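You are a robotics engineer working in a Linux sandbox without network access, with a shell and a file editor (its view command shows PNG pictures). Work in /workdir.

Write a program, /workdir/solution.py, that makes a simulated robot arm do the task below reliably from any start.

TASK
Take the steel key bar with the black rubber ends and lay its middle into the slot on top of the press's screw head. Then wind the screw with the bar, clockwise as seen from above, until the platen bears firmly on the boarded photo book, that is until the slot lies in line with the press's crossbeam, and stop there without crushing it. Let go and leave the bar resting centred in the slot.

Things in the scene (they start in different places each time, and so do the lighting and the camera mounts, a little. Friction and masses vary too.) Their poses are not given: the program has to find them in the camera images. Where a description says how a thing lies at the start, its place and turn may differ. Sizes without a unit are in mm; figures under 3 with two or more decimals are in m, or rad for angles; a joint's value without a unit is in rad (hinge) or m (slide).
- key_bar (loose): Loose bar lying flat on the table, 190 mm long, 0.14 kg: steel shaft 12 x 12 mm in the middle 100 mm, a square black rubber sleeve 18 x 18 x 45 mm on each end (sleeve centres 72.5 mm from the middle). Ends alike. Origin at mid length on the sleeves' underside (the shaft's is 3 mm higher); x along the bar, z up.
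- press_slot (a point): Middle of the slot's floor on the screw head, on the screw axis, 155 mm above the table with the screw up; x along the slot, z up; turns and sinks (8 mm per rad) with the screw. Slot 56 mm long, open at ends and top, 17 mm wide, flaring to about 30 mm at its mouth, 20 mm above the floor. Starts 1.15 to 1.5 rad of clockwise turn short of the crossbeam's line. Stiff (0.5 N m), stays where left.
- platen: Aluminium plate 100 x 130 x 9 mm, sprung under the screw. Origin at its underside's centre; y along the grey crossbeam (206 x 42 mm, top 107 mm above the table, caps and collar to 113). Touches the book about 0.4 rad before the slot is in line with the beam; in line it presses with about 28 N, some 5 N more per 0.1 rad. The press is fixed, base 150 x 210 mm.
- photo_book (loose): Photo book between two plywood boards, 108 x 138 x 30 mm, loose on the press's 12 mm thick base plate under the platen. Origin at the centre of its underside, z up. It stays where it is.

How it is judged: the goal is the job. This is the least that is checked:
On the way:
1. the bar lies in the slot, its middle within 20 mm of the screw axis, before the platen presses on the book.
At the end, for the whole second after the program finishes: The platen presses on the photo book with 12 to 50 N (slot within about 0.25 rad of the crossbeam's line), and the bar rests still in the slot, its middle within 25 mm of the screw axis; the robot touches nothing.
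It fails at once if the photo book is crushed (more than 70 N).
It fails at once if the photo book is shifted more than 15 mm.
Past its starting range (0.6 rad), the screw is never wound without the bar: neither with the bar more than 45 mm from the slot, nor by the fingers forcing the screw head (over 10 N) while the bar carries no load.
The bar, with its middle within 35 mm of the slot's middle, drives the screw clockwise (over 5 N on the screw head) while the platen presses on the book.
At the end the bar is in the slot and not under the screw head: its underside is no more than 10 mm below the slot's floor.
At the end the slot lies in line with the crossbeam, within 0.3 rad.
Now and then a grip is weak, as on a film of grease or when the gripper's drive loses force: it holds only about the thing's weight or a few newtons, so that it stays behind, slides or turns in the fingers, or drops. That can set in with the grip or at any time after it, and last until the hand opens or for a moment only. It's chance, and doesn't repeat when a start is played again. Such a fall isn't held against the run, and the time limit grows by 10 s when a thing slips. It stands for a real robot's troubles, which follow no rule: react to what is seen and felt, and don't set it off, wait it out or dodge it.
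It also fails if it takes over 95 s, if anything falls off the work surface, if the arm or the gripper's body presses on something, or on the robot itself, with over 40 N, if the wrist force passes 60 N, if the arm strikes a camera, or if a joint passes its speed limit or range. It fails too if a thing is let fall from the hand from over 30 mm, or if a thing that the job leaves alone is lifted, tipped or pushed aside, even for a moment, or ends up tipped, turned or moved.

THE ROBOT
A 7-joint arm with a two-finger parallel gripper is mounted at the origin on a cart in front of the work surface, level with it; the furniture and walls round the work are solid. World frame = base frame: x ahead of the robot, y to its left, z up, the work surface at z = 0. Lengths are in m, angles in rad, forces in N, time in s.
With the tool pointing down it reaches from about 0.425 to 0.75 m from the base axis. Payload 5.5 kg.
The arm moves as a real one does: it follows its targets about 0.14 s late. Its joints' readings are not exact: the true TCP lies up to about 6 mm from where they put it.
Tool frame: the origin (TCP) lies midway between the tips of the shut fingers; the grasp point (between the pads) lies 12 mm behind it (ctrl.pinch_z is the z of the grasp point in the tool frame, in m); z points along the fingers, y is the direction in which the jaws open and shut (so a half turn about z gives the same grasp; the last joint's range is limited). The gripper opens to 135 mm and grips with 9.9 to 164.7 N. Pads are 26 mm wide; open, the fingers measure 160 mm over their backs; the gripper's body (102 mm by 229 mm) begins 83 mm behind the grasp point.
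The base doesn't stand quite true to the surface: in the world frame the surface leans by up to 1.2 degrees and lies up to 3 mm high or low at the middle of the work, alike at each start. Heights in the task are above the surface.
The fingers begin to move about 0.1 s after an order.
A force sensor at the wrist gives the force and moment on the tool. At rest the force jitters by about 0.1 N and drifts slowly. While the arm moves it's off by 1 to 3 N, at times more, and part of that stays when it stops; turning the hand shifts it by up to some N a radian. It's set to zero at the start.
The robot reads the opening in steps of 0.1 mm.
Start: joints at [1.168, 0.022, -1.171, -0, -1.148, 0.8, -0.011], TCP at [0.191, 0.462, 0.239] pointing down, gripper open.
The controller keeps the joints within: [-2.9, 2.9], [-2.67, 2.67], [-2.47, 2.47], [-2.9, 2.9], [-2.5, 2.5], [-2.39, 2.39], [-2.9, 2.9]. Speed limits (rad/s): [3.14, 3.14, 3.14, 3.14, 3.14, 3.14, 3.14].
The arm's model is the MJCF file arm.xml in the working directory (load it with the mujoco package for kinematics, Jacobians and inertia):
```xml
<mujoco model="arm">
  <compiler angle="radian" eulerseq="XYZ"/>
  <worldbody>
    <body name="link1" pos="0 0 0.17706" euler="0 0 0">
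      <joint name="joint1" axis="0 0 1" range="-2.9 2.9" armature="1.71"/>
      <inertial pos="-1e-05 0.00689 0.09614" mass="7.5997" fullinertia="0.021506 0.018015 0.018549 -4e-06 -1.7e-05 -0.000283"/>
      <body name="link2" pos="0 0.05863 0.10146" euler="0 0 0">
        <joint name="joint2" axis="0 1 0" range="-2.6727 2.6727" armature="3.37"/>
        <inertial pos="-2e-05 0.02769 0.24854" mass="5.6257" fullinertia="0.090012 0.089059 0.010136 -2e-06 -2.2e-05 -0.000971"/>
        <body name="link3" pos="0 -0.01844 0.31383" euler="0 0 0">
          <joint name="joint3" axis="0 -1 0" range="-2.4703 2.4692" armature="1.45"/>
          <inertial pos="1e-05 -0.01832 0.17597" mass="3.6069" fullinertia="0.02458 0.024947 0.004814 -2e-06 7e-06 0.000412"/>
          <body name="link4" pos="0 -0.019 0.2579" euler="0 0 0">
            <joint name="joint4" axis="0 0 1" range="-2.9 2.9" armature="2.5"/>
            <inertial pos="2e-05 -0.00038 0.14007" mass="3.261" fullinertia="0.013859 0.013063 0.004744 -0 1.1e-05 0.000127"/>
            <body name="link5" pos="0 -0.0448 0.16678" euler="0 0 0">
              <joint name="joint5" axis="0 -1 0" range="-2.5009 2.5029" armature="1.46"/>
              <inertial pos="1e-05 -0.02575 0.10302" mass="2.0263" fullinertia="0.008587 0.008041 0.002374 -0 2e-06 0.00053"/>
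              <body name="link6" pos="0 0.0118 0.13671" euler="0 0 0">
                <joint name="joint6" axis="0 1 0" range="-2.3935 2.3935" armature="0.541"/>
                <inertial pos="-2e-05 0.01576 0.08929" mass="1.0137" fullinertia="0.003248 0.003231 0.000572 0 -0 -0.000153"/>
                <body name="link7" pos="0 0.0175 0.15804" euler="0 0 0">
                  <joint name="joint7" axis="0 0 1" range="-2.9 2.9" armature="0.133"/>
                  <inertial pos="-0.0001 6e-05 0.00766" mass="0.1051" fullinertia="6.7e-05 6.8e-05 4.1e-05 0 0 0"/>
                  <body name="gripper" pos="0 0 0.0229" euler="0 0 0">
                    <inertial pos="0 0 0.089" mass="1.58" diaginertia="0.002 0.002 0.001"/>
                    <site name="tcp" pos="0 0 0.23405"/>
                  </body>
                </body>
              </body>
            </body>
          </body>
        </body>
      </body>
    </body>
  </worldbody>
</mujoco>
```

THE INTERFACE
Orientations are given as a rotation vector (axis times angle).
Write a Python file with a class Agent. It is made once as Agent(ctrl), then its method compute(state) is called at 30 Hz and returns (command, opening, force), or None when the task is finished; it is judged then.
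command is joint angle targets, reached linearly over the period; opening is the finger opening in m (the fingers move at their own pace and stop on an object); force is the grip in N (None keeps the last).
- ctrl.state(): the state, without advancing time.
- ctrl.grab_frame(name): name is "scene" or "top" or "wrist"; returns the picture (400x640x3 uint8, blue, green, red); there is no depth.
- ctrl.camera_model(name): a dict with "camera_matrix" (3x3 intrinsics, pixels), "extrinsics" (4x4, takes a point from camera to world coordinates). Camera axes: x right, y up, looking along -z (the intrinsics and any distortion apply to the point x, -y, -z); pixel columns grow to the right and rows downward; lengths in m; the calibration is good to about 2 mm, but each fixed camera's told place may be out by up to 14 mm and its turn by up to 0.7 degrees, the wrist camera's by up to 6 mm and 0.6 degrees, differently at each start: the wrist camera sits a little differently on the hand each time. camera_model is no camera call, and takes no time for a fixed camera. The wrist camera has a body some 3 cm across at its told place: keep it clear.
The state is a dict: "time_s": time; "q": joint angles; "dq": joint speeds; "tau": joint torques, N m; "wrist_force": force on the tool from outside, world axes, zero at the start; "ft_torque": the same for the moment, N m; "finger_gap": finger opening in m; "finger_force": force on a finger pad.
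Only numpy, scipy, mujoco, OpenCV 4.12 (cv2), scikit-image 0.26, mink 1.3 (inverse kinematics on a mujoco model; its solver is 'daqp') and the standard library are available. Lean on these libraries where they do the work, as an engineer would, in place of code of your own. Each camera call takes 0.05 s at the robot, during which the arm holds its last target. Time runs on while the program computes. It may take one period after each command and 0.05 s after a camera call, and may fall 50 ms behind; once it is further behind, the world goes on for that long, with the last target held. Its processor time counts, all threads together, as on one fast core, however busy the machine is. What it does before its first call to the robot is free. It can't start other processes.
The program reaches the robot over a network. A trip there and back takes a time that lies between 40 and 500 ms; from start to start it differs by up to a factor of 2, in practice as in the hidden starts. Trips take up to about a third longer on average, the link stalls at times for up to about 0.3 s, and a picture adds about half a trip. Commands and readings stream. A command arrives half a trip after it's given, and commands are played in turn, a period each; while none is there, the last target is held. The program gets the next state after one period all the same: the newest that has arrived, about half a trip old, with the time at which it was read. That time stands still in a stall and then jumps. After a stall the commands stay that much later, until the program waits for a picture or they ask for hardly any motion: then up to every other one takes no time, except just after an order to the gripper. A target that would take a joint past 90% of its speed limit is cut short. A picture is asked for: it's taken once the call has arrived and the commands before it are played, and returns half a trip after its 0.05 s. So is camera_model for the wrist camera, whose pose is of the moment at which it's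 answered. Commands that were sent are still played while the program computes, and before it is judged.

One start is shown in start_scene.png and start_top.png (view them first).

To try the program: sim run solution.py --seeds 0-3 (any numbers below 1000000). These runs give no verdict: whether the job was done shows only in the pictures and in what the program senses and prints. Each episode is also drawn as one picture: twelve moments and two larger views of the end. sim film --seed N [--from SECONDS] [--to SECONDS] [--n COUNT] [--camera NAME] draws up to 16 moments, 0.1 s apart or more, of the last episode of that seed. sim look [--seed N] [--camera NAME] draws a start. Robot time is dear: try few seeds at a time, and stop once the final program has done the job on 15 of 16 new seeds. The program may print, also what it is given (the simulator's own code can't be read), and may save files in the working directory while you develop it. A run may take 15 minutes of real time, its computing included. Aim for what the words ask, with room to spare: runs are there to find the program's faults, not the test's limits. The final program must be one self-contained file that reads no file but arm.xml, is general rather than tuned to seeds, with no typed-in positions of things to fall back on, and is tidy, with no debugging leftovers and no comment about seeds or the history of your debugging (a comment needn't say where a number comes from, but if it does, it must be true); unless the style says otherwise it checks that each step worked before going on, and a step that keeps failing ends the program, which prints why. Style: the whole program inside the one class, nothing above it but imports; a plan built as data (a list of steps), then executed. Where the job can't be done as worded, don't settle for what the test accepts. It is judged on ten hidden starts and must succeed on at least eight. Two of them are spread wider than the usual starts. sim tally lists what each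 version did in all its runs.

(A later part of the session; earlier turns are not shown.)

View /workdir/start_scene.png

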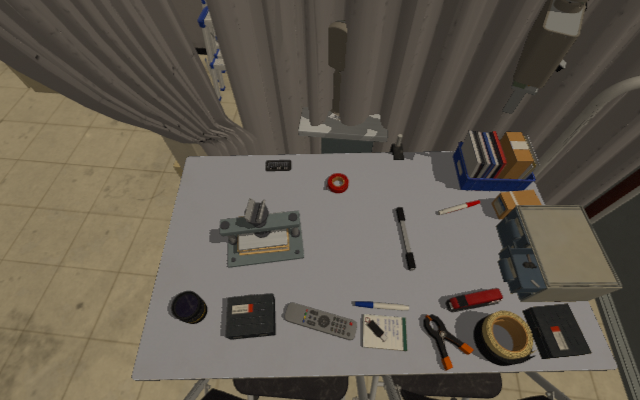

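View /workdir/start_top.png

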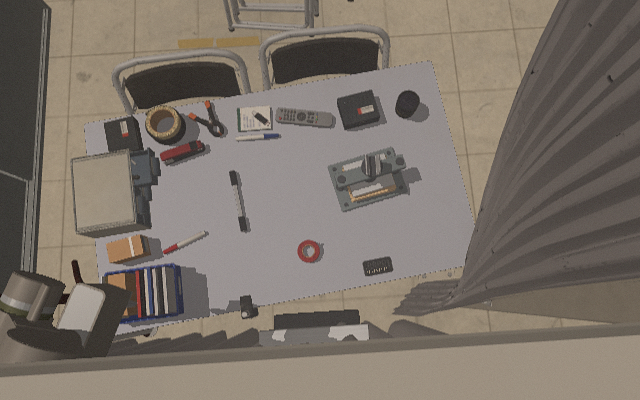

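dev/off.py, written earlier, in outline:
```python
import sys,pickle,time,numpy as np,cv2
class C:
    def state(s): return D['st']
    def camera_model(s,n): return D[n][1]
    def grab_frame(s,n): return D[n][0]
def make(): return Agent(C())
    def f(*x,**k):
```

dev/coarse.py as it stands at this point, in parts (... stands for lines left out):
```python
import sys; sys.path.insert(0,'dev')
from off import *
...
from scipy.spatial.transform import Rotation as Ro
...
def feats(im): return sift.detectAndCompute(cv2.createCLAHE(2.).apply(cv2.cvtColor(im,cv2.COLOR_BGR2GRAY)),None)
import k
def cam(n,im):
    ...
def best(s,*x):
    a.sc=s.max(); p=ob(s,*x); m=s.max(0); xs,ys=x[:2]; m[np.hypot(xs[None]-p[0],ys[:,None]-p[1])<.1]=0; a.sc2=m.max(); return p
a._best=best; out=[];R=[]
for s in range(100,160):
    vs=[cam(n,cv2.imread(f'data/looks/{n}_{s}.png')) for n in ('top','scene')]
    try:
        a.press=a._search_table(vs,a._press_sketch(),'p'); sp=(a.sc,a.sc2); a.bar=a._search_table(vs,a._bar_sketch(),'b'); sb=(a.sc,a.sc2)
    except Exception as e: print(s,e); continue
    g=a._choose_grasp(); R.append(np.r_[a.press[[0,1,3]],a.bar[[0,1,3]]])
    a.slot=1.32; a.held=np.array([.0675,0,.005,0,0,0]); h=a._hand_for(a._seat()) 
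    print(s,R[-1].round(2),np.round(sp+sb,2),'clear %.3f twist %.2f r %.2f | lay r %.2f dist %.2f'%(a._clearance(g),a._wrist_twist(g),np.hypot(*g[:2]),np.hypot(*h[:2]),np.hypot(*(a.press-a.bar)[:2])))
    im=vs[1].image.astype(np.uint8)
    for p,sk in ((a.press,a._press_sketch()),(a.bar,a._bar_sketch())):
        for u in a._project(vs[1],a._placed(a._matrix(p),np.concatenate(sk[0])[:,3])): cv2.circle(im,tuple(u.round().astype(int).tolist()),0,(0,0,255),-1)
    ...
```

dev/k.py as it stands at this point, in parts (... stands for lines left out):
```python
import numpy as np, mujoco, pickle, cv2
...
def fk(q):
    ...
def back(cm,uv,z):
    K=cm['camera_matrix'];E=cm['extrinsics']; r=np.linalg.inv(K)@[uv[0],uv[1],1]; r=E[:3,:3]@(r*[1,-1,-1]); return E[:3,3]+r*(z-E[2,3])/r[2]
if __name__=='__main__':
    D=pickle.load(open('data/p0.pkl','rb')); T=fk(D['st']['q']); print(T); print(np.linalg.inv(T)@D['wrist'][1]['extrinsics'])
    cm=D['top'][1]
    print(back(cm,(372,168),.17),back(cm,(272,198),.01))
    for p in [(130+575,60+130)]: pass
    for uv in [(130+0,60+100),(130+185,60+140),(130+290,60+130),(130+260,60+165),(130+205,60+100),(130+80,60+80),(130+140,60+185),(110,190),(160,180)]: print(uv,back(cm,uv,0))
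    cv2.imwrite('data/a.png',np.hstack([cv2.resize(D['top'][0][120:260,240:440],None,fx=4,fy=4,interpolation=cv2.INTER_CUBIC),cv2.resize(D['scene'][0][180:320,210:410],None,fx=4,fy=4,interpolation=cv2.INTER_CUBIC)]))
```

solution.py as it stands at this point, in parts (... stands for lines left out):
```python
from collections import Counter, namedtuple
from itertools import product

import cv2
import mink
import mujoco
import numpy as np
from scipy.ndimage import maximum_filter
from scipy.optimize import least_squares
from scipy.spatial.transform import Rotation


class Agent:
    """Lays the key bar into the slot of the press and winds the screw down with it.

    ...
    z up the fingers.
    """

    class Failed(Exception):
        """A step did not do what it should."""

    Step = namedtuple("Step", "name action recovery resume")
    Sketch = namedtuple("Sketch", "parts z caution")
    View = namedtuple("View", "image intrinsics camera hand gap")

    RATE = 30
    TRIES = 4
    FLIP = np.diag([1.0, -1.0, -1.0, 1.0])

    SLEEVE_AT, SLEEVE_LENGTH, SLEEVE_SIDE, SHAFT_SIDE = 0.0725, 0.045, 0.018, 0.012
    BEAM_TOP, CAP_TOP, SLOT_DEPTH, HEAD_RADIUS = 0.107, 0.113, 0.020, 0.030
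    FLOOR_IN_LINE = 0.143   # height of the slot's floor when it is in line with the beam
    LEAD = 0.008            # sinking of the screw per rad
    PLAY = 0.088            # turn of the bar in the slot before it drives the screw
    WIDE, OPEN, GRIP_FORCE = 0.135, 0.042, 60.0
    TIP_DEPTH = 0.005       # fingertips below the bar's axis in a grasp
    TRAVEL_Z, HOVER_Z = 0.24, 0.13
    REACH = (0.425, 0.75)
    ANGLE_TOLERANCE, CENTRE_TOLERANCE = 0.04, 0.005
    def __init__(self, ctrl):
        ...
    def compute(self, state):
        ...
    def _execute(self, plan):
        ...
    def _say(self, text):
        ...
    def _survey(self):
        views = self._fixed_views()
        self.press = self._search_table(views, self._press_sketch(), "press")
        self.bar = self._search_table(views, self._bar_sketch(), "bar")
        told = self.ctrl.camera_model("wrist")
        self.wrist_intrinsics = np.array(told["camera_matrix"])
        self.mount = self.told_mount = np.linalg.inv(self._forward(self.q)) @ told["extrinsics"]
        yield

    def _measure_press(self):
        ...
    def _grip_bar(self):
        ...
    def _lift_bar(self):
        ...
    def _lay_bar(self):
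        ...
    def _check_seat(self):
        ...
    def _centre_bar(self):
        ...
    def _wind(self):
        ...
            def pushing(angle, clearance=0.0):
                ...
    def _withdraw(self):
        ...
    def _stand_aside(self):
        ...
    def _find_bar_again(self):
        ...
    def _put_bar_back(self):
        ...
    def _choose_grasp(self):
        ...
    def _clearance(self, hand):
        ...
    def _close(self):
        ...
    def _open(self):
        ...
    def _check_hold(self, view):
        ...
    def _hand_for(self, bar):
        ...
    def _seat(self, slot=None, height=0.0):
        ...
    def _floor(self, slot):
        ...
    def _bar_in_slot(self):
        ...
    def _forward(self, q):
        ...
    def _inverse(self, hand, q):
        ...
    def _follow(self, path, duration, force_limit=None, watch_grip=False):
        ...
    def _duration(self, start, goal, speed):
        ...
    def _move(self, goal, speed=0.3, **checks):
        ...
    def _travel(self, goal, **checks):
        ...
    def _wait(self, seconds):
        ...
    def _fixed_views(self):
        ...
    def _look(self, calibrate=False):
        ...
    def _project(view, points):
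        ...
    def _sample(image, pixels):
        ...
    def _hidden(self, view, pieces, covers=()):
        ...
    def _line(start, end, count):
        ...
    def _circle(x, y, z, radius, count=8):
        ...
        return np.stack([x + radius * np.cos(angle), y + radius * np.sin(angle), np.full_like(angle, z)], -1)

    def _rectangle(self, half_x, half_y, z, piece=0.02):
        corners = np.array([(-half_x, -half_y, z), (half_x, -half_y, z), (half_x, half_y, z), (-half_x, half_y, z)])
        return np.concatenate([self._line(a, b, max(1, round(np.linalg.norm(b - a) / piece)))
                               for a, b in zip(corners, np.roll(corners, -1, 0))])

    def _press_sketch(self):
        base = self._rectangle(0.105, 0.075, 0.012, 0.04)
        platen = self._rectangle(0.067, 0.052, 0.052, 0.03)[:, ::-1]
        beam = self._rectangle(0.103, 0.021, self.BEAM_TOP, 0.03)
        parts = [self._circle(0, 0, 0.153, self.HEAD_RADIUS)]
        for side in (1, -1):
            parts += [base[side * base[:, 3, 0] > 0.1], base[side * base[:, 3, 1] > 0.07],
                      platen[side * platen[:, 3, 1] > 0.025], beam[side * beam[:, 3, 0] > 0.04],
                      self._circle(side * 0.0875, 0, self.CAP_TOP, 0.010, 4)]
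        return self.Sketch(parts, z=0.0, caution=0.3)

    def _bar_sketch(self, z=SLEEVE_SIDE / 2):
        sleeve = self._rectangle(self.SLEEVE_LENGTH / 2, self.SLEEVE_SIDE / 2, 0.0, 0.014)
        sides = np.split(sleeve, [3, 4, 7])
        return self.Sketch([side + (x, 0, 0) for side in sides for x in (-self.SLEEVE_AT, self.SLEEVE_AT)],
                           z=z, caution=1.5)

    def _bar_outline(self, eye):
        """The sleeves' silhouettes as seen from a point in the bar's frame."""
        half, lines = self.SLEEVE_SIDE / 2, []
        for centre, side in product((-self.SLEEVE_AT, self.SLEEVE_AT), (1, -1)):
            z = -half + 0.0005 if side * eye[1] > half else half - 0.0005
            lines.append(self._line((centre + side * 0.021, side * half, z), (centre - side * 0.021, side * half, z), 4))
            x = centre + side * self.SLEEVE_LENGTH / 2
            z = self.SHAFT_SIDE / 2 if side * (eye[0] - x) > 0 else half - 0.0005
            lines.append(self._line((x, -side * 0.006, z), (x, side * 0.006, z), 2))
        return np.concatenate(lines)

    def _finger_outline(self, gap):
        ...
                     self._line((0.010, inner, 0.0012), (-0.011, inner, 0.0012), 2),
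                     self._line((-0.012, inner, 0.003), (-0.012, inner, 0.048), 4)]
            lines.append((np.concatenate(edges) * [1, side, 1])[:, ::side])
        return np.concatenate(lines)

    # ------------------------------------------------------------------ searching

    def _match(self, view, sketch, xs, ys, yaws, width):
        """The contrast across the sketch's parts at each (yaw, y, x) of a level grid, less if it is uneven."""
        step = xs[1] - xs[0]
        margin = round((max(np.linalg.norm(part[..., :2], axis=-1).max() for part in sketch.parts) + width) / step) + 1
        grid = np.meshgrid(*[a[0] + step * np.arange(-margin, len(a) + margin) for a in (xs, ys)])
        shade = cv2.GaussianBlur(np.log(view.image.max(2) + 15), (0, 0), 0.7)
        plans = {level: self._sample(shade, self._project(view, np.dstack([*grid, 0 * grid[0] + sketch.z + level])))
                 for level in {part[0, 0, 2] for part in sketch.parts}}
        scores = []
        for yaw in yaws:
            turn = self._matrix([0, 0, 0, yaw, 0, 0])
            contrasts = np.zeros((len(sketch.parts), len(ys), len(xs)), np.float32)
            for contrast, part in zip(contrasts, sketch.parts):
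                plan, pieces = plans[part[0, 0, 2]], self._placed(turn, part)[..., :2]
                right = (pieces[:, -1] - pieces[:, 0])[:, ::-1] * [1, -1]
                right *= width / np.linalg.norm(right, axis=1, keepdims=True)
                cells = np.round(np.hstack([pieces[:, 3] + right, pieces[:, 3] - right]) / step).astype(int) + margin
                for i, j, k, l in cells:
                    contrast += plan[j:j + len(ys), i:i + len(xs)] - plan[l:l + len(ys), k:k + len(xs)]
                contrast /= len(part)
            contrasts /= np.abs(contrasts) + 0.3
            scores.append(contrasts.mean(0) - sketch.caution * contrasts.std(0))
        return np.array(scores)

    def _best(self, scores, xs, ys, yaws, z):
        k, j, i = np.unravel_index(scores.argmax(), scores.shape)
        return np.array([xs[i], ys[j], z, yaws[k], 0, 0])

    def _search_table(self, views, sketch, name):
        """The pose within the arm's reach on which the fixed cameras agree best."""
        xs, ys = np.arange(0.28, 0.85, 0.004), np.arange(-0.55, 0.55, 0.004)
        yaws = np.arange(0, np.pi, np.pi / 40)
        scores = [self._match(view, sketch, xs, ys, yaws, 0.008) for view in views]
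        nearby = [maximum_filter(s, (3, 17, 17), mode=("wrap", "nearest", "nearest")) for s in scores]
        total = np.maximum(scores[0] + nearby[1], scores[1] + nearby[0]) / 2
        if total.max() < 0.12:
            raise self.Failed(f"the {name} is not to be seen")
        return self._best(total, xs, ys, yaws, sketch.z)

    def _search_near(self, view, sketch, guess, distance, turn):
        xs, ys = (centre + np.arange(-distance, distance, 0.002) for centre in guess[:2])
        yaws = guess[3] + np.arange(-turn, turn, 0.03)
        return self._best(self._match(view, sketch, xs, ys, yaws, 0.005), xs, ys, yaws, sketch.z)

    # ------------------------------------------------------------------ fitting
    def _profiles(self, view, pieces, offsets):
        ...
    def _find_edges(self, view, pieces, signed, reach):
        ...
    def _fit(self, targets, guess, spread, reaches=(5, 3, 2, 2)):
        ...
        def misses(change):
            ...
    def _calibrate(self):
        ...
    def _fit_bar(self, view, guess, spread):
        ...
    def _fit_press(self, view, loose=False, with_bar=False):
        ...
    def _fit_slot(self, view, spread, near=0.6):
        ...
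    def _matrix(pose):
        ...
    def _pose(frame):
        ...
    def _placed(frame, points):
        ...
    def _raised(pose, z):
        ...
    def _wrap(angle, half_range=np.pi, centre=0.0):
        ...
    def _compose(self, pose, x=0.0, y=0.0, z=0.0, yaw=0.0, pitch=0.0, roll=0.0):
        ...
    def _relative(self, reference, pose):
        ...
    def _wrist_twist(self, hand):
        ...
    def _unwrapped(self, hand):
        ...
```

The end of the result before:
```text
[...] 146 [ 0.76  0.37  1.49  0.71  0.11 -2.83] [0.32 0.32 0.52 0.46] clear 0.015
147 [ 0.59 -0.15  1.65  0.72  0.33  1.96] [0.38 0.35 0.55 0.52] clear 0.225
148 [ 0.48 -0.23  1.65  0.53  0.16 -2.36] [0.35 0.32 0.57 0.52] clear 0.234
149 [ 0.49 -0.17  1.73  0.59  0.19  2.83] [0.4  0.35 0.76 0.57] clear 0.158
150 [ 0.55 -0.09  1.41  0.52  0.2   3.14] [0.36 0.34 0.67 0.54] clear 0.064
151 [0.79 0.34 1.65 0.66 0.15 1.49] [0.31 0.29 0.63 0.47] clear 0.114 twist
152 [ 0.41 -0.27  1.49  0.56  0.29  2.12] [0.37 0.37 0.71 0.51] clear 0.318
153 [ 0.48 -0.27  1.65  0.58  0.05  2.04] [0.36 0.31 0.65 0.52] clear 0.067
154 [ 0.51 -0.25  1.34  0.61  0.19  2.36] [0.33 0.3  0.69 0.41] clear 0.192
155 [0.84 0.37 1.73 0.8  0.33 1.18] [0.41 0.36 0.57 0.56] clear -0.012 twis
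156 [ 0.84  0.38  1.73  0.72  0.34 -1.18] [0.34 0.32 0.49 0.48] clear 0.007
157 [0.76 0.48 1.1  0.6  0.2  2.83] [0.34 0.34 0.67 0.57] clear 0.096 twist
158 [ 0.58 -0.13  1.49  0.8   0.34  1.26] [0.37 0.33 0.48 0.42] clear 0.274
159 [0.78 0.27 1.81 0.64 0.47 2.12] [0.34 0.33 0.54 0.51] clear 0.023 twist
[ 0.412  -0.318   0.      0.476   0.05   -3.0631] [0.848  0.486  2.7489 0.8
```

```bash
cd /workdir; python - <<'E'
s=open('solution.py').read()
a=s.index('    def _press_sketch'); b=s.index('    def _bar_outline')
s=s[:a]+'''    def _press_sketch(self):
        platen = self._rectangle(0.067, 0.052, 0.052)[:, ::-1]
        beam = self._rectangle(0.103, 0.021, self.BEAM_TOP)
        outline = np.concatenate([self._rectangle(0.105, 0.075, 0.012, 0.025),
                                  platen[np.abs(platen[:, 3, 1]) > 0.025], beam[np.abs(beam[:, 3, 0]) > 0.03],
                                  *[self._circle(x, 0, self.CAP_TOP, 0.012) for x in (-0.0875, 0.0875)],
                                  self._circle(0, 0, 0.153, self.HEAD_RADIUS, 10)])
        return self.Sketch(outline, self._rectangle(0.135, 0.105, 0.012, 0.04)[:, 3], 0.0)

    def _bar_sketch(self, z=SLEEVE_SIDE / 2):
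        sleeve = self._rectangle(self.SLEEVE_LENGTH / 2, self.SLEEVE_SIDE / 2, 0.002, 0.008)
        outline = np.concatenate([sleeve + (x, 0, 0) for x in (-self.SLEEVE_AT, self.SLEEVE_AT)])
        return self.Sketch(outline, self._rectangle(0.115, 0.028, 0.002, 0.025)[:, 3], z)

'''+s[b:]
a=s.index('    def _match'); b=s.index('    def _best')
s=s[:a]+'''    def _match(self, view, sketch, xs, ys, yaws, clutter_cost=0.0):
        """How well the sketch agrees with the picture's edges, at each (yaw, y, x) of a level grid."""
        step = xs[1] - xs[0]
        margin = int(np.linalg.norm(sketch.surround[:, :2], axis=1).max() / step) + 2
        grid = np.meshgrid(*[a[0] + step * np.arange(-margin, len(a) + margin) for a in (xs, ys)])
        shade = cv2.GaussianBlur(np.log(view.image.mean(2) + 15), (0, 0), 0.6)
        slopes = {}
        for level in np.unique(sketch.outline[:, 0, 2]):
            plan = self._sample(shade, self._project(view, np.dstack([*grid, 0 * grid[0] + sketch.z + level])))
            dy, dx = np.gradient(cv2.GaussianBlur(plan, (0, 0), 0.8))
            size = np.hypot(dx, dy)
            slopes[level] = np.array([dx, dy, size]) / (size + 0.06)

        def seen_at(point):
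            column, row = np.round(point[:2] / step).astype(int) + margin
            return slopes[point[2]][:, row:row + len(ys), column:column + len(xs)]

        scores = np.zeros((len(yaws), len(ys), len(xs)), np.float32)
        for score, yaw in zip(scores, yaws):
            turn = self._matrix([0, 0, 0, yaw, 0, 0])
            for piece in self._placed(turn, sketch.outline):
                along = piece[-1, :2] - piece[0, :2]
                tx, ty = (along / np.linalg.norm(along) / len(sketch.outline)).tolist()
                dx, dy, _ = seen_at(piece[3])
                score += ty * dx - tx * dy
            for point in self._placed(turn, sketch.surround):
                score -= clutter_cost / len(sketch.surround) * seen_at(point)[2]
        return scores

'''+s[b:]
s=s.replace('yaws, 0.008) for','yaws, clutter_cost=0.5) for').replace('yaws, 0.005), xs','yaws), xs').replace('"parts z caution"','"outline surround z"')
s=s.replace('slopes[point[2]][','slopes[round(point[2], 4)][').replace('slopes[level] = np','slopes[round(level, 4)] = np')
open('solution.py','w').write(s)
E
sed -i 's/np.concatenate(sk\[0\])\[:,3\]/sk[0][:,3]/' dev/coarse.py
python - <<'E'
s=open('/workdir/dev/coarse.py').read()
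s=s.replace("    try:\n","    e=[]\n    for sk in (a._press_sketch(),a._bar_sketch()):\n        ps=[]\n        for v in vs:\n            ps.append(a._search_table([v,v],sk,'p')); e+=[a.sc,a.sc2]\n        e+=[np.linalg.norm(ps[0][:2]-ps[1][:2])]\n    print(s,np.round(e,2))\n    try:\n").replace("    print(s,R[-1]","    if 0: print(s,R[-1]")
open('/workdir/dev/coarse2.py','w').write(s)
E
sed -i 's/< 0.12/< 0.05/' solution.py; python dev/coarse2.py
```

```text
100 [0.38 0.14 0.22 0.11 0.04 0.73 0.46 0.76 0.47 0.03]
101 [0.39 0.14 0.18 0.13 0.01 0.81 0.5  0.75 0.44 0.04]
102 [0.37 0.16 0.21 0.11 0.02 0.73 0.44 0.77 0.46 0.03]
103 [0.37 0.16 0.22 0.14 0.02 0.83 0.48 0.59 0.47 0.04]
104 [0.4  0.18 0.17 0.12 0.03 0.81 0.52 0.62 0.45 0.05]
105 [0.36 0.15 0.26 0.12 0.02 0.78 0.52 0.71 0.51 0.03]
106 [0.25 0.12 0.2  0.11 0.02 0.77 0.5  0.7  0.42 0.03]
107 [0.41 0.16 0.17 0.16 0.39 0.81 0.48 0.58 0.46 0.05]
108 [0.37 0.23 0.13 0.11 0.25 0.81 0.5  0.59 0.41 0.05]
109 [0.45 0.13 0.23 0.12 0.03 0.81 0.49 0.56 0.45 0.04]
110 [0.45 0.15 0.18 0.15 0.32 0.68 0.43 0.57 0.41 0.06]
111 [0.34 0.18 0.28 0.17 0.02 0.74 0.42 0.59 0.45 0.05]
112 [0.43 0.13 0.27 0.13 0.01 0.83 0.47 0.78 0.4  0.02]
113 [0.42 0.15 0.15 0.14 0.53 0.76 0.49 0.59 0.48 0.06]
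114 [0.37 0.17 0.23 0.14 0.04 0.79 0.49 0.74 0.41 0.03]
115 [0.45 0.17 0.25 0.13 0.03 0.72 0.46 0.63 0.44 0.04]
116 [0.38 0.16 0.24 0.12 0.03 0.78 0.48 0.71 0.54 0.04]
117 [0.37 0.15 0.17 0.13 0.42 0.72 0.43 0.43 0.41 0.31]
118 [0.38 0.14 0.21 0.11 0.01 0.77 0.61 0.71 0.62 0.03]
119 [0.35 0.19 0.16 0.16 0.04 0.82 0.49 0.59 0.49 0.07]
120 [0.42 0.15 0.17 0.13 0.05 0.82 0.49 0.77 0.44 0.04]
121 [0.41 0.16 0.2  0.13 0.04 0.77 0.5  0.6  0.41 0.03]
122 [0.26 0.15 0.16 0.13 0.03 0.73 0.49 0.57 0.46 0.06]
123 [0.4  0.17 0.14 0.14 0.34 0.78 0.5  0.51 0.5  0.05]
124 [0.38 0.17 0.21 0.13 0.04 0.79 0.48 0.73 0.43 0.03]
125 [0.33 0.18 0.2  0.12 0.02 0.74 0.47 0.58 0.44 0.05]
126 [0.39 0.17 0.15 0.14 0.01 0.78 0.5  0.55 0.44 0.07]
127 [0.45 0.15 0.31 0.11 0.02 0.76 0.41 0.73 0.4  0.03]
128 [0.44 0.13 0.18 0.12 0.01 0.79 0.43 0.67 0.45 0.03]
129 [0.34 0.16 0.21 0.2  0.02 0.76 0.52 0.77 0.52 0.01]
130 [0.31 0.17 0.14 0.13 0.18 0.79 0.49 0.62 0.39 0.04]
131 [0.39 0.12 0.25 0.13 0.03 0.8  0.49 0.74 0.45 0.03]
132 [0.35 0.2  0.19 0.14 0.05 0.71 0.41 0.55 0.39 0.05]
133 [0.35 0.2  0.27 0.16 0.02 0.69 0.38 0.73 0.45 0.01]
134 [0.42 0.15 0.32 0.12 0.01 0.8  0.43 0.77 0.44 0.03]
135 [0.42 0.16 0.13 0.12 0.06 0.74 0.41 0.67 0.38 0.04]
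136 [0.3  0.15 0.28 0.17 0.05 0.76 0.5  0.68 0.42 0.04]
137 [0.45 0.13 0.23 0.13 0.02 0.79 0.55 0.64 0.47 0.05]
138 [0.42 0.15 0.42 0.17 0.02 0.72 0.41 0.8  0.45 0.01]
139 [0.49 0.13 0.26 0.12 0.02 0.74 0.54 0.71 0.54 0.03]
140 [0.46 0.17 0.14 0.13 0.13 0.68 0.42 0.5  0.38 0.04]
141 [0.43 0.17 0.15 0.13 0.26 0.73 0.41 0.41 0.38 0.18]
142 [0.41 0.17 0.19 0.16 0.07 0.76 0.44 0.49 0.48 0.06]
143 [0.46 0.14 0.2  0.13 0.04 0.73 0.39 0.55 0.42 0.04]
144 [0.32 0.17 0.23 0.11 0.02 0.75 0.46 0.8  0.44 0.02]
145 [0.3  0.14 0.34 0.12 0.05 0.8  0.49 0.81 0.45 0.02]
146 [0.36 0.15 0.12 0.11 0.29 0.71 0.43 0.6  0.43 0.05]
147 [0.39 0.19 0.17 0.15 0.01 0.82 0.5  0.56 0.43 0.06]
148 [0.48 0.16 0.14 0.14 0.04 0.79 0.6  0.65 0.46 0.04]
149 [0.42 0.18 0.22 0.12 0.03 0.8  0.49 0.75 0.5  0.03]
150 [0.41 0.17 0.19 0.12 0.04 0.79 0.49 0.66 0.41 0.03]
151 [0.25 0.17 0.17 0.11 0.05 0.58 0.37 0.56 0.39 0.04]
152 [0.4  0.16 0.18 0.11 0.03 0.84 0.46 0.74 0.42 0.03]
153 [0.33 0.14 0.17 0.13 0.01 0.77 0.39 0.65 0.44 0.04]
154 [0.36 0.2  0.16 0.11 0.02 0.73 0.48 0.65 0.46 0.03]
155 [0.48 0.18 0.19 0.13 0.01 0.81 0.51 0.54 0.44 0.07]
156 [0.31 0.14 0.15 0.13 0.46 0.73 0.45 0.49 0.47 0.34]
157 [0.5  0.14 0.13 0.13 0.27 0.74 0.53 0.69 0.46 0.04]
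158 [0.38 0.2  0.23 0.15 0.03 0.73 0.48 0.64 0.45 0.06]
159 [0.32 0.15 0.13 0.13 0.01 0.8  0.49 0.51 0.5  0.18]
[ 0.384  -0.318   1.3352  0.42    0.018  -3.0631] [0.648  0.01   1.8064 0.756  0.422  3.1416]
```

```bash
cd /workdir; python - <<'E'
s=open('solution.py').read()
a=s.index('    def _search_table'); b=s.index('    def _search_near')
s=s[:a]+'''    def _search_table(self, views, sketch):
        """The best match within the arm's reach in any of the views, apart from places already ruled out."""
        xs, ys = np.arange(0.28, 0.85, 0.004), np.arange(-0.55, 0.55, 0.004)
        yaws = np.arange(0, np.pi, np.pi / 40)
        scores = np.max([self._match(view, sketch, xs, ys, yaws, clutter_cost=0.5) for view in views], 0)
        return self._best(scores, xs, ys, yaws, sketch.z)

'''+s[b:]
s=s.replace(', "press")',')').replace(', "bar")',')').replace('from scipy.ndimage import maximum_filter\n','')
open('solution.py','w').write(s)
E
cat > dev/tail.py <<'E'


import pickle as _pk, os as _os, time as _tm
np.set_printoptions(precision=4,suppress=True,linewidth=200)
_Base=Agent
class Agent(_Base):
    def __init__(s,ctrl):
        s.L=[];s.V=[];s.lastbest=0
        super().__init__(ctrl)
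    def compute(s,st):
        try: r=super().compute(st)
        except Exception:
            s.dump(); raise
        s.L.append(np.r_[st['time_s'],st['q'],s.q,st['wrist_force'],st['ft_torque'],st['finger_gap'],st['finger_force'],s.opening])
        if r is None or (st['time_s']>93 and not hasattr(s,'dumped')): s.dump()
        return r
    def dump(s):
        s.dumped=1; n='data/run_%s.pkl'%_tm.strftime('%H%M%S')+'_%d'%(abs(s.V[0][1][3][0,3])*1e6%1000) if s.V else 'data/none.pkl'
        _pk.dump((np.array(s.L),s.V),open(n,'wb')); print(n)
    def _look(s,*a,**k):
        v=yield from super()._look(*a,**k)
        s.V.append((s.state['time_s'],(v.image.astype(np.uint8),*v[1:]),dict(press=s.press,slot=s.slot,bar=s.bar,held=s.held,mount=s.mount,told=s.told_mount)))
        return v
    def _best(s,sc,*a):
        p=super()._best(sc,*a); print('   search %.2f'%sc.max(),p[:4]); return p
    def _fit(s,*a,**k):
        r=super()._fit(*a,**k); print('   fit n=%d %.2f'%(len(a[0][0][1]),r[1]),r[0]); return r
    def _fit_slot(s,*a,**k):
        super()._fit_slot(*a,**k); print('   slot %.3f'%s.slot)
    def _check_hold(s,v):
        super()._check_hold(v); print('   held',s.held)
    def _check_seat(s):
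        try: yield from super()._check_seat()
        finally: s._say('seat %s'%s._bar_in_slot())
    def _execute(s,plan):
        def w(st):
            def f():
                s._say(st.name); yield from st.action()
            return st._replace(action=f)
        yield from super()._execute([w(p) for p in plan])
E
cat > dev/go.sh <<'E'
cd /workdir; cat solution.py dev/tail.py $2 > dev/dbg.py; sim run dev/dbg.py --seeds $1
E
bash dev/go.sh 0
```

```text
seed 0: ran (35.76 s, 1.08 s of it while the program computed)
  peaks (forces smoothed over 0.04 s; joint_speed as a share of its limit): {'wrist_N': 14.75, 'joint_speed': 0.68}
  printed:
    [  0.0 s] survey the table
       search 0.40 [ 0.596  -0.138   0.      1.3352]
       search 0.78 [0.556  0.11   0.009  0.1571]
    [  2.5 s] measure the press
       fit n=30 0.97 [ 0.0936  0.0156  0.1952  0.0061 -0.0013  0.0046]
       search 0.53 [ 0.592  -0.142   0.     -1.8164]
       fit n=88 0.98 [ 0.5916 -0.1428 -0.0041 -1.8169 -0.0169  0.005 ]
       slot 1.205
       fit n=85 0.98 [ 0.5916 -0.1428 -0.0039 -1.817  -0.017   0.0049]
    [  6.6 s] grip the bar
       fit n=30 0.97 [0.0941 0.0155 0.1948 0.0067 0.0019 0.0061]
       search 0.85 [ 0.546   0.108   0.009  -2.9245]
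       fit n=24 1.00 [ 0.5466  0.1077  0.0042 -2.9396 -0.0015 -0.0068]
    [ 12.8 s] lift the bar
       fit n=10 1.00 [ 0.5458  0.108   0.0294 -2.946   0.0399 -0.0082]
       held [ 0.0683 -0.0003  0.0054 -0.0064  0.0413 -0.0012]
    [ 14.3 s] lay the bar in the slot
       fit n=10 1.00 [ 0.5913 -0.1392  0.1864 -0.61   -0.013  -0.0137]
       held [ 0.0681 -0.0003  0.0053 -0.0061  0.0384 -0.0013]
       fit n=79 0.99 [ 0.592  -0.1423 -0.0031 -1.817  -0.0125  0.0053]
    [ 20.9 s] check its seat
       search 0.81 [ 0.5896 -0.1402  0.1555 -0.6117]
       fit n=17 0.88 [ 0.5892 -0.1394  0.1503 -0.6091 -0.0061 -0.0026]
       fit n=76 0.95 [ 0.5918 -0.1425 -0.0027 -1.8173 -0.0121  0.0042]
       slot 1.202
    [ 22.1 s] seat [-0.0026 -0.0004 -0.0055  0.006   0.0021  0.0073]
    [ 22.1 s] centre the bar
    [ 22.1 s] wind the screw
       search 0.78 [ 0.5916 -0.1366  0.1463 -1.8473]
       fit n=19 0.95 [ 0.5911 -0.1369  0.1426 -1.8453  0.0008  0.0025]
       fit n=60 1.00 [ 0.5907 -0.1439 -0.0025 -1.8192 -0.0146  0.0065]
       slot 0.056
    [ 28.9 s] seat [-0.0048 -0.0001 -0.0042 -0.0821  0.0152 -0.0043]
       search 0.76 [ 0.5923 -0.1355  0.1461 -1.9052]
       fit n=18 1.00 [ 0.5917 -0.1376  0.1483 -1.8913 -0.0246 -0.0198]
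       fit n=58 1.00 [ 0.5911 -0.1425 -0.0024 -1.8168 -0.0149  0.0065]
       slot -0.016
    [ 32.2 s] seat [-0.0026  0.0004  0.0019 -0.0579 -0.0102 -0.0274]
    [ 32.2 s] leave the bar centred
    [ 32.2 s] withdraw
       search 0.78 [ 0.5927 -0.1361  0.1464 -1.8933]
       fit n=22 1.00 [ 0.5926 -0.1381  0.1481 -1.8909 -0.0203 -0.0088]
       fit n=68 1.00 [ 0.5921 -0.1428 -0.0024 -1.8166 -0.0152  0.0066]
       slot -0.000
    [ 34.1 s] seat [-0.0024  0.0003  0.0016 -0.074  -0.0056 -0.0165]
    [ 34.1 s] done: slot -0.000 rad from the beam's line, bar -2.4 mm from the screw axis
    data/run_055604.pkl_154
seed 0 drawn, picture: /workdir/pics/film_3_0.png
1 run
```

View /workdir/pics/film_3_0.png

```bash
cd /workdir; cat > dev/show.py <<'E'
import sys; sys.path.insert(0,'dev')
from off import *
L,V=pickle.load(open(sys.argv[1],'rb')); a=make()
ims=[]
for t,v,d in V:
    im=cv2.resize(cv2.convertScaleAbs(v[0][:330,170:490],alpha=1.3),None,fx=1.5,fy=1.5,interpolation=cv2.INTER_CUBIC); cv2.putText(im,'%.1f'%t,(5,20),0,.7,(0,255,255),2); ims.append(im)
while len(ims)%4: ims.append(ims[0]*0)
cv2.imwrite('data/a.png',np.vstack([np.hstack(ims[i:i+4]) for i in range(0,len(ims),4)]))
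if len(sys.argv)>2:
    t0,t1,k=map(float,sys.argv[2:5])
    for r in L[(L[:,0]>t0)&(L[:,0]<t1)][::int(k)]:
        H=a._forward(r[1:8]); p=a._pose(H); R=H[:3,:3]
        print('%.2f'%r[0],'p',np.round(p[:3]*1000,1),'%.2f'%p[3],'F',np.round(r[15:18]@R,1),'M',np.round(r[18:21]@R,2),'gap %.1f f %.0f'%(r[21]*1000,r[22]))
E
python dev/show.py data/run_055604.pkl_154 11 32 5
```

View /workdir/data/a.png

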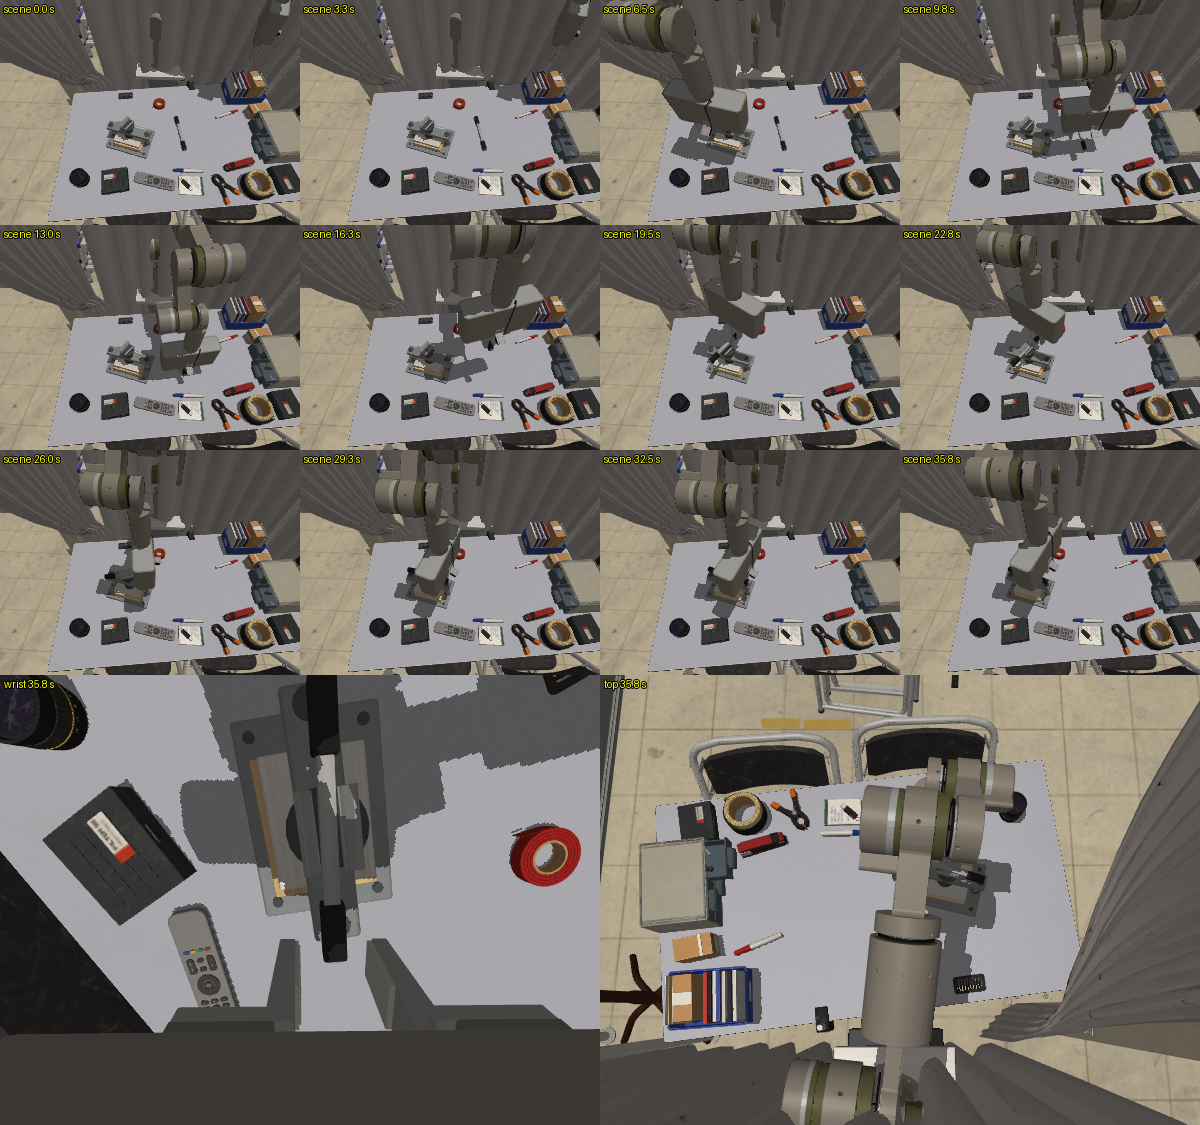

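```text
11.03 p [618.9 120.  130.8] -2.96 F [-0.9  1.6  0.7] M [ 0.03 -0.01  0.01] gap 98.3 f 0
11.19 p [614.3 121.2 125. ] -2.94 F [ 0.2 -0.4  0.8] M [0.01 0.01 0.01] gap 64.7 f 0
11.35 p [612.  121.6 103.5] -2.94 F [0.3 1.  1.1] M [0.01 0.01 0.01] gap 43.3 f 0
11.50 p [612.1 121.7  73.2] -2.94 F [-0.6  1.4 -3.4] M [ 0.02  0.02 -0.01] gap 42.0 f 0
11.68 p [612.3 121.7  39.7] -2.94 F [-0.3  1.7 -0.2] M [0.03 0.02 0.01] gap 42.0 f 0
11.85 p [612.4 121.7  26.2] -2.94 F [-0.2  1.2  0.3] M [ 0.04  0.01 -0.  ] gap 42.0 f 0
12.00 p [612.7 122.6  19.9] -2.94 F [-0.8  1.3 -0.4] M [-0.01  0.    0.02] gap 42.0 f 0
12.19 p [612.7 121.7   8.4] -2.94 F [-0.5  1.2 -0.1] M [0.02 0.01 0.01] gap 42.0 f 0
12.32 p [612.6 121.5   2. ] -2.94 F [-0.7  0.1 -0.3] M [0.03 0.01 0.01] gap 42.0 f 0
12.52 p [612.7 121.4  -0.7] -2.94 F [-0.8  0.4 -0.1] M [ 0.02  0.01 -0.  ] gap 29.5 f 0
12.68 p [612.7 121.5  -0.8] -2.94 F [-0.  -0.8  2.9] M [-0.33 -0.19  0.04] gap 17.5 f 60
12.86 p [612.7 121.5  -0.8] -2.94 F [ 0.  -0.8  2.9] M [-0.32 -0.17  0.02] gap 17.5 f 60
13.03 p [612.7 121.5  -0.8] -2.94 F [ 0.  -0.7  2.9] M [-0.31 -0.19  0.04] gap 17.5 f 60
13.19 p [612.7 121.5  -0.8] -2.94 F [-0.1 -0.8  2.9] M [-0.3  -0.18  0.04] gap 17.5 f 60
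13.35 p [612.7 121.5  -0.8] -2.94 F [-0.  -0.7  3. ] M [-0.33 -0.18  0.02] gap 17.5 f 60
13.52 p [612.9 121.5  -0.6] -2.94 F [-0.   0.1 -2.7] M [ 0.05 -0.04  0.02] gap 17.5 f 60
14.48 p [612.7 121.5  24. ] -2.94 F [-0.5  0.5 -1.1] M [0.03 0.09 0.01] gap 17.5 f 60
14.63 p [612.7 121.4  24.1] -2.94 F [-0.5  0.7 -1.2] M [0.02 0.08 0.  ] gap 17.5 f 60
14.82 p [612.7 121.4  24.1] -2.94 F [-0.5  0.6 -1.2] M [0.02 0.07 0.01] gap 17.5 f 60
14.98 p [612.5 121.4  25.6] -2.94 F [-0.1  0.4 -2.8] M [0.02 0.1  0.01] gap 17.5 f 60
15.16 p [612.4 121.4  45. ] -2.94 F [ 0.6 -0.7 -3. ] M [0.05 0.08 0.  ] gap 17.5 f 60
15.33 p [613.1 121.5  87.7] -2.94 F [ 0.7 -0.1 -4.1] M [0.02 0.09 0.01] gap 17.5 f 60
15.47 p [613.5 121.6 131.7] -2.94 F [-0.9  1.  -0.9] M [0.03 0.09 0.  ] gap 17.5 f 60
15.67 p [612.7 121.3 190.2] -2.94 F [-3.3  1.3 -1.4] M [0.02 0.11 0.01] gap 17.5 f 60
15.83 p [610.4 120.9 228.9] -2.94 F [-2.1  0.2  0.7] M [0.02 0.06 0.01] gap 17.5 f 60
15.98 p [611.2 121.  242.9] -2.94 F [-0.9  0.6  0.1] M [0.01 0.1  0.  ] gap 17.5 f 60
16.14 p [611.4 118.3 242.5] -2.91 F [-1.5  0.2 -0.9] M [-0.03  0.11  0.  ] gap 17.5 f 60
16.33 p [608.6 106.6 241.1] -2.78 F [-2.   0.8 -1.5] M [ 0.01  0.15 -0.  ] gap 17.5 f 60
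16.48 p [601.5  91.5 240.7] -2.61 F [-1.4  0.6 -2.2] M [ 0.01  0.13 -0.  ] gap 17.5 f 60
16.67 p [592.6  66.  240.7] -2.33 F [-0.9 -0.8  0.6] M [0.02 0.12 0.01] gap 17.5 f 60
16.81 p [584.1  43.4 240.6] -2.10 F [-1.5  1.2  0.9] M [0.1  0.15 0.01] gap 17.5 f 60
16.98 p [576.  16. 240.] -1.81 F [-0.1 -1.2 -1.2] M [ 0.04  0.12 -0.01] gap 17.5 f 60
17.16 p [566.1 -16.4 240.4] -1.47 F [-2.5 -0.9  0.9] M [0.01 0.12 0.  ] gap 17.5 f 60
17.31 p [556.8 -41.3 240.6] -1.21 F [-0.6 -2.2 -1.7] M [0.03 0.09 0.01] gap 17.5 f 60
17.49 p [547.2 -67.2 241.4] -0.94 F [-0.4  0.7 -2.6] M [0.05 0.08 0.02] gap 17.5 f 60
17.65 p [541.  -85.2 241.5] -0.76 F [-1.4  0.1 -1.9] M [-0.06  0.14  0.01] gap 17.5 f 60
17.82 p [536.8 -97.6 241.5] -0.65 F [ 0.1 -1.8 -1.1] M [-0.06  0.16  0.02] gap 17.5 f 60
17.99 p [ 535.9 -101.9  239.1] -0.61 F [-1.5 -1.1 -0. ] M [-0.01  0.16 -0.  ] gap 17.5 f 60
18.16 p [ 535.7 -102.5  220.5] -0.61 F [-1.1 -2.1 -1.6] M [0.01 0.18 0.  ] gap 17.5 f 60
19.13 p [ 535.7 -100.5  177.6] -0.60 F [-0.6 -1.2 -1.1] M [-0.    0.18  0.02] gap 17.5 f 60
19.29 p [ 535.7 -100.6  177.6] -0.60 F [-0.8 -1.3 -1.2] M [-0.    0.17  0.  ] gap 17.5 f 60
19.44 p [ 535.6 -100.9  177.6] -0.61 F [-0.8 -1.1 -1.2] M [-0.01  0.2   0.  ] gap 17.5 f 60
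19.62 p [ 535.7 -101.   177.6] -0.61 F [-0.8 -0.8 -1.1] M [ 0.01  0.2  -0.  ] gap 17.5 f 60
19.79 p [ 536.2 -101.1  176.2] -0.61 F [-1.1 -1.2 -1. ] M [-0.02  0.21  0.01] gap 17.5 f 60
19.97 p [ 536.7 -101.3  173.1] -0.61 F [ 0.1 -1.3 -0.2] M [0.02 0.12 0.01] gap 17.5 f 60
20.12 p [ 536.4 -101.3  168.2] -0.61 F [-0.3 -1.4 -0.8] M [-0.01  0.19  0.  ] gap 17.5 f 60
20.29 p [ 536.2 -101.3  161.6] -0.61 F [-0.8 -1.  -0.7] M [0.01 0.18 0.01] gap 17.5 f 60
20.42 p [ 536.1 -101.4  156.6] -0.61 F [-0.6 -0.8 -1.2] M [-0.01  0.17 -0.  ] gap 17.5 f 60
20.62 p [ 536.  -101.5  150. ] -0.61 F [-0.3 -1.1 -1.7] M [-0.02  0.19  0.01] gap 17.5 f 60
20.77 p [ 536.3 -101.6  148.9] -0.61 F [-3.8 -2.  13.1] M [-0.21  0.42 -0.04] gap 17.5 f 60
20.97 p [ 536.5 -101.6  148.6] -0.61 F [ 0.6 -0.8 -0.1] M [0.03 0.01 0.02] gap 18.9 f 0
21.12 p [ 536.3 -101.5  147.8] -0.61 F [-0.7 -0.9  0.2] M [-0.01  0.09  0.01] gap 39.8 f 0
22.15 p [ 536.2 -100.8  147. ] -0.61 F [-0.8 -0.9  0. ] M [0.01 0.09 0.  ] gap 42.0 f 0
22.28 p [ 536.2 -100.8  147. ] -0.61 F [-0.6 -0.9  0. ] M [0.   0.1  0.02] gap 42.0 f 0
22.46 p [ 536.2 -100.8  147. ] -0.61 F [-0.7 -0.8  0. ] M [-0.01  0.09  0.01] gap 42.0 f 0
22.64 p [ 536.2 -100.8  147. ] -0.61 F [-0.7 -0.9  0.1] M [ 0.    0.09 -0.01] gap 42.0 f 0
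22.81 p [535.2 -99.1 144.2] -0.60 F [-1.8 -1.7 -1.4] M [-0.07  0.16 -0.01] gap 42.0 f 0
22.97 p [535.  -93.5 147. ] -0.61 F [-1.4 -2.1 -0.2] M [-0.07  0.02 -0.01] gap 42.0 f 0
23.14 p [536.4 -90.2 149.1] -0.61 F [-1.  -0.9  0.3] M [ 0.01  0.01 -0.  ] gap 42.0 f 0
23.30 p [536.9 -88.4 149.7] -0.61 F [-0.9 -1.1  0.4] M [ 0.01  0.05 -0.  ] gap 42.0 f 0
23.48 p [537.2 -87.1 149.9] -0.62 F [-0.5 -1.5  0. ] M [-0.02  0.03  0.02] gap 42.0 f 0
23.62 p [537.5 -86.  149.9] -0.64 F [-0.3 -1.1 -0.1] M [-0.01  0.01 -0.01] gap 42.0 f 0
23.82 p [538.4 -84.2 149.8] -0.67 F [-0.  -0.9 -0.1] M [-0.04  0.04  0.  ] gap 42.0 f 0
23.98 p [541.4 -82.6 149.9] -0.71 F [-0.6 -1.8  0.4] M [-0.19  0.12 -0.01] gap 42.0 f 0
24.06 p [542.2 -81.9 149.7] -0.72 F [-0.1 -6.4  0.1] M [-1.31 -0.21  0.06] gap 42.0 f 3
24.27 p [545.4 -79.5 149.3] -0.78 F [ 0.1 -5.7  1.6] M [-1.3   0.03  0.06] gap 42.0 f 3
24.47 p [549.2 -76.8 148.7] -0.84 F [-0.7 -6.7  1.7] M [-1.29  0.07  0.07] gap 42.0 f 3
24.65 p [550.8 -75.7 148.5] -0.86 F [-1.8 -6.7  1.2] M [-1.35  0.21  0.05] gap 42.0 f 3
24.79 p [553.3 -74.2 148.2] -0.90 F [-1.5 -7.6  1.4] M [-1.33  0.23  0.03] gap 42.0 f 3
24.95 p [557.3 -72.  147.7] -0.96 F [-1.5 -6.1  1. ] M [-1.35  0.23  0.05] gap 42.0 f 3
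25.15 p [563.  -69.5 147. ] -1.04 F [-0.8 -7.2  1.6] M [-1.34  0.23  0.05] gap 42.0 f 3
25.30 p [567.6 -67.8 146.4] -1.11 F [-0.6 -6.7  1.8] M [-1.35  0.25  0.05] gap 42.0 f 3
25.48 p [573.2 -66.2 145.8] -1.19 F [-1.2 -5.7  0.9] M [-1.36  0.26  0.05] gap 42.0 f 3
25.62 p [577.9 -65.2 145.2] -1.25 F [-0.8 -6.   1.3] M [-1.36  0.3   0.03] gap 42.0 f 3
25.81 p [584.4 -64.4 144.5] -1.34 F [-1.4 -6.4  1.5] M [-1.35  0.37  0.03] gap 42.0 f 3
25.97 p [589.7 -64.1 143.9] -1.41 F [-1.9 -6.3  2.2] M [-1.35  0.44  0.02] gap 42.0 f 3
26.13 p [595.1 -64.2 143.4] -1.48 F [-1.7 -5.3  1. ] M [-1.38  0.53  0.02] gap 42.0 f 3
26.31 p [600.6 -64.6 142.8] -1.55 F [-2.4 -5.8  1. ] M [-1.41  0.55  0.  ] gap 42.0 f 3
26.45 p [604.6 -65.1 142.3] -1.61 F [ 2.  -6.2  1.2] M [-1.48 -0.35  0.1 ] gap 42.0 f 3
26.65 p [610.1 -65.7 141.7] -1.68 F [ 4.1 -6.4  1. ] M [-1.49 -1.21  0.17] gap 42.0 f 3
26.77 p [612.8 -66.  141.3] -1.72 F [ 5.6 -6.6  0.4] M [-1.52 -1.23  0.18] gap 42.0 f 3
26.92 p [615.9 -66.3 140.9] -1.76 F [ 4.5 -6.7  0.2] M [-1.54 -1.27  0.18] gap 42.0 f 3
27.14 p [619.9 -66.8 140.5] -1.81 F [ 5.5 -6.1  0.4] M [-1.54 -1.32  0.19] gap 42.0 f 3
27.30 p [622.1 -67.3 140.2] -1.85 F [ 3.7 -6.3 -0.3] M [-1.65 -0.93  0.18] gap 42.0 f 3
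27.45 p [623.7 -68.  140. ] -1.87 F [ 3.4 -6.8  1.3] M [-1.67 -0.89  0.14] gap 42.0 f 3
27.64 p [625.  -68.6 139.9] -1.89 F [ 3.3 -7.4  1.1] M [-1.71 -0.86  0.16] gap 42.0 f 3
27.81 p [625.5 -68.9 139.8] -1.90 F [ 3.2 -7.   1. ] M [-1.72 -0.85  0.15] gap 42.0 f 3
29.02 p [616.3 -69.7 140.4] -1.91 F [-0.4  0.1  0.1] M [-0.02  0.01  0.01] gap 42.0 f 0
29.18 p [616.3 -69.7 140.4] -1.91 F [-0.3  0.1  0. ] M [-0.01  0.03  0.01] gap 42.0 f 0
29.35 p [616.3 -69.7 140.4] -1.91 F [-0.4  0.   0.1] M [-0.01  0.03  0.02] gap 42.0 f 0
29.51 p [616.3 -69.7 140.4] -1.91 F [-0.4 -0.1 -0. ] M [-0.01  0.02  0.01] gap 42.0 f 0
29.67 p [616.3 -69.7 140.4] -1.89 F [-0.3 -0.1 -0.7] M [-0.    0.02  0.02] gap 42.0 f 0
29.83 p [618.3 -69.9 140.9] -1.86 F [-0.8 -0.9 -0.3] M [-0.12  0.01 -0.  ] gap 42.0 f 0
30.01 p [622.1 -70.3 141.7] -1.85 F [-0.3 -0.  -0.2] M [-0.    0.01 -0.  ] gap 42.0 f 0
30.15 p [623.  -70.4 141.2] -1.85 F [ 0.  -0.4  0.3] M [-0.03  0.   -0.  ] gap 42.0 f 0
30.34 p [624.  -71.  140.9] -1.86 F [-0.8 -0.7 -0.1] M [-0.21  0.19 -0.01] gap 42.0 f 0
30.52 p [624.5 -71.8 140.5] -1.88 F [-0.  -4.3  1.6] M [-1.09  0.03  0.03] gap 42.0 f 2
30.69 p [624.6 -72.  140.2] -1.89 F [ 0.9 -7.4  2.4] M [-1.73 -0.23  0.1 ] gap 42.0 f 3
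30.85 p [625.5 -72.4 140. ] -1.91 F [ 3.  -7.3  2.2] M [-1.78 -0.86  0.15] gap 42.0 f 4
31.02 p [627.  -73.  139.7] -1.94 F [ 5.9 -6.8  1.3] M [-1.69 -1.46  0.2 ] gap 42.0 f 4
31.16 p [627.9 -73.2 139.5] -1.95 F [ 5.6 -7.   1.1] M [-1.73 -1.44  0.2 ] gap 42.0 f 4
31.32 p [628.4 -73.2 139.4] -1.96 F [ 5.8 -6.8  0.9] M [-1.72 -1.45  0.21] gap 42.0 f 4
```

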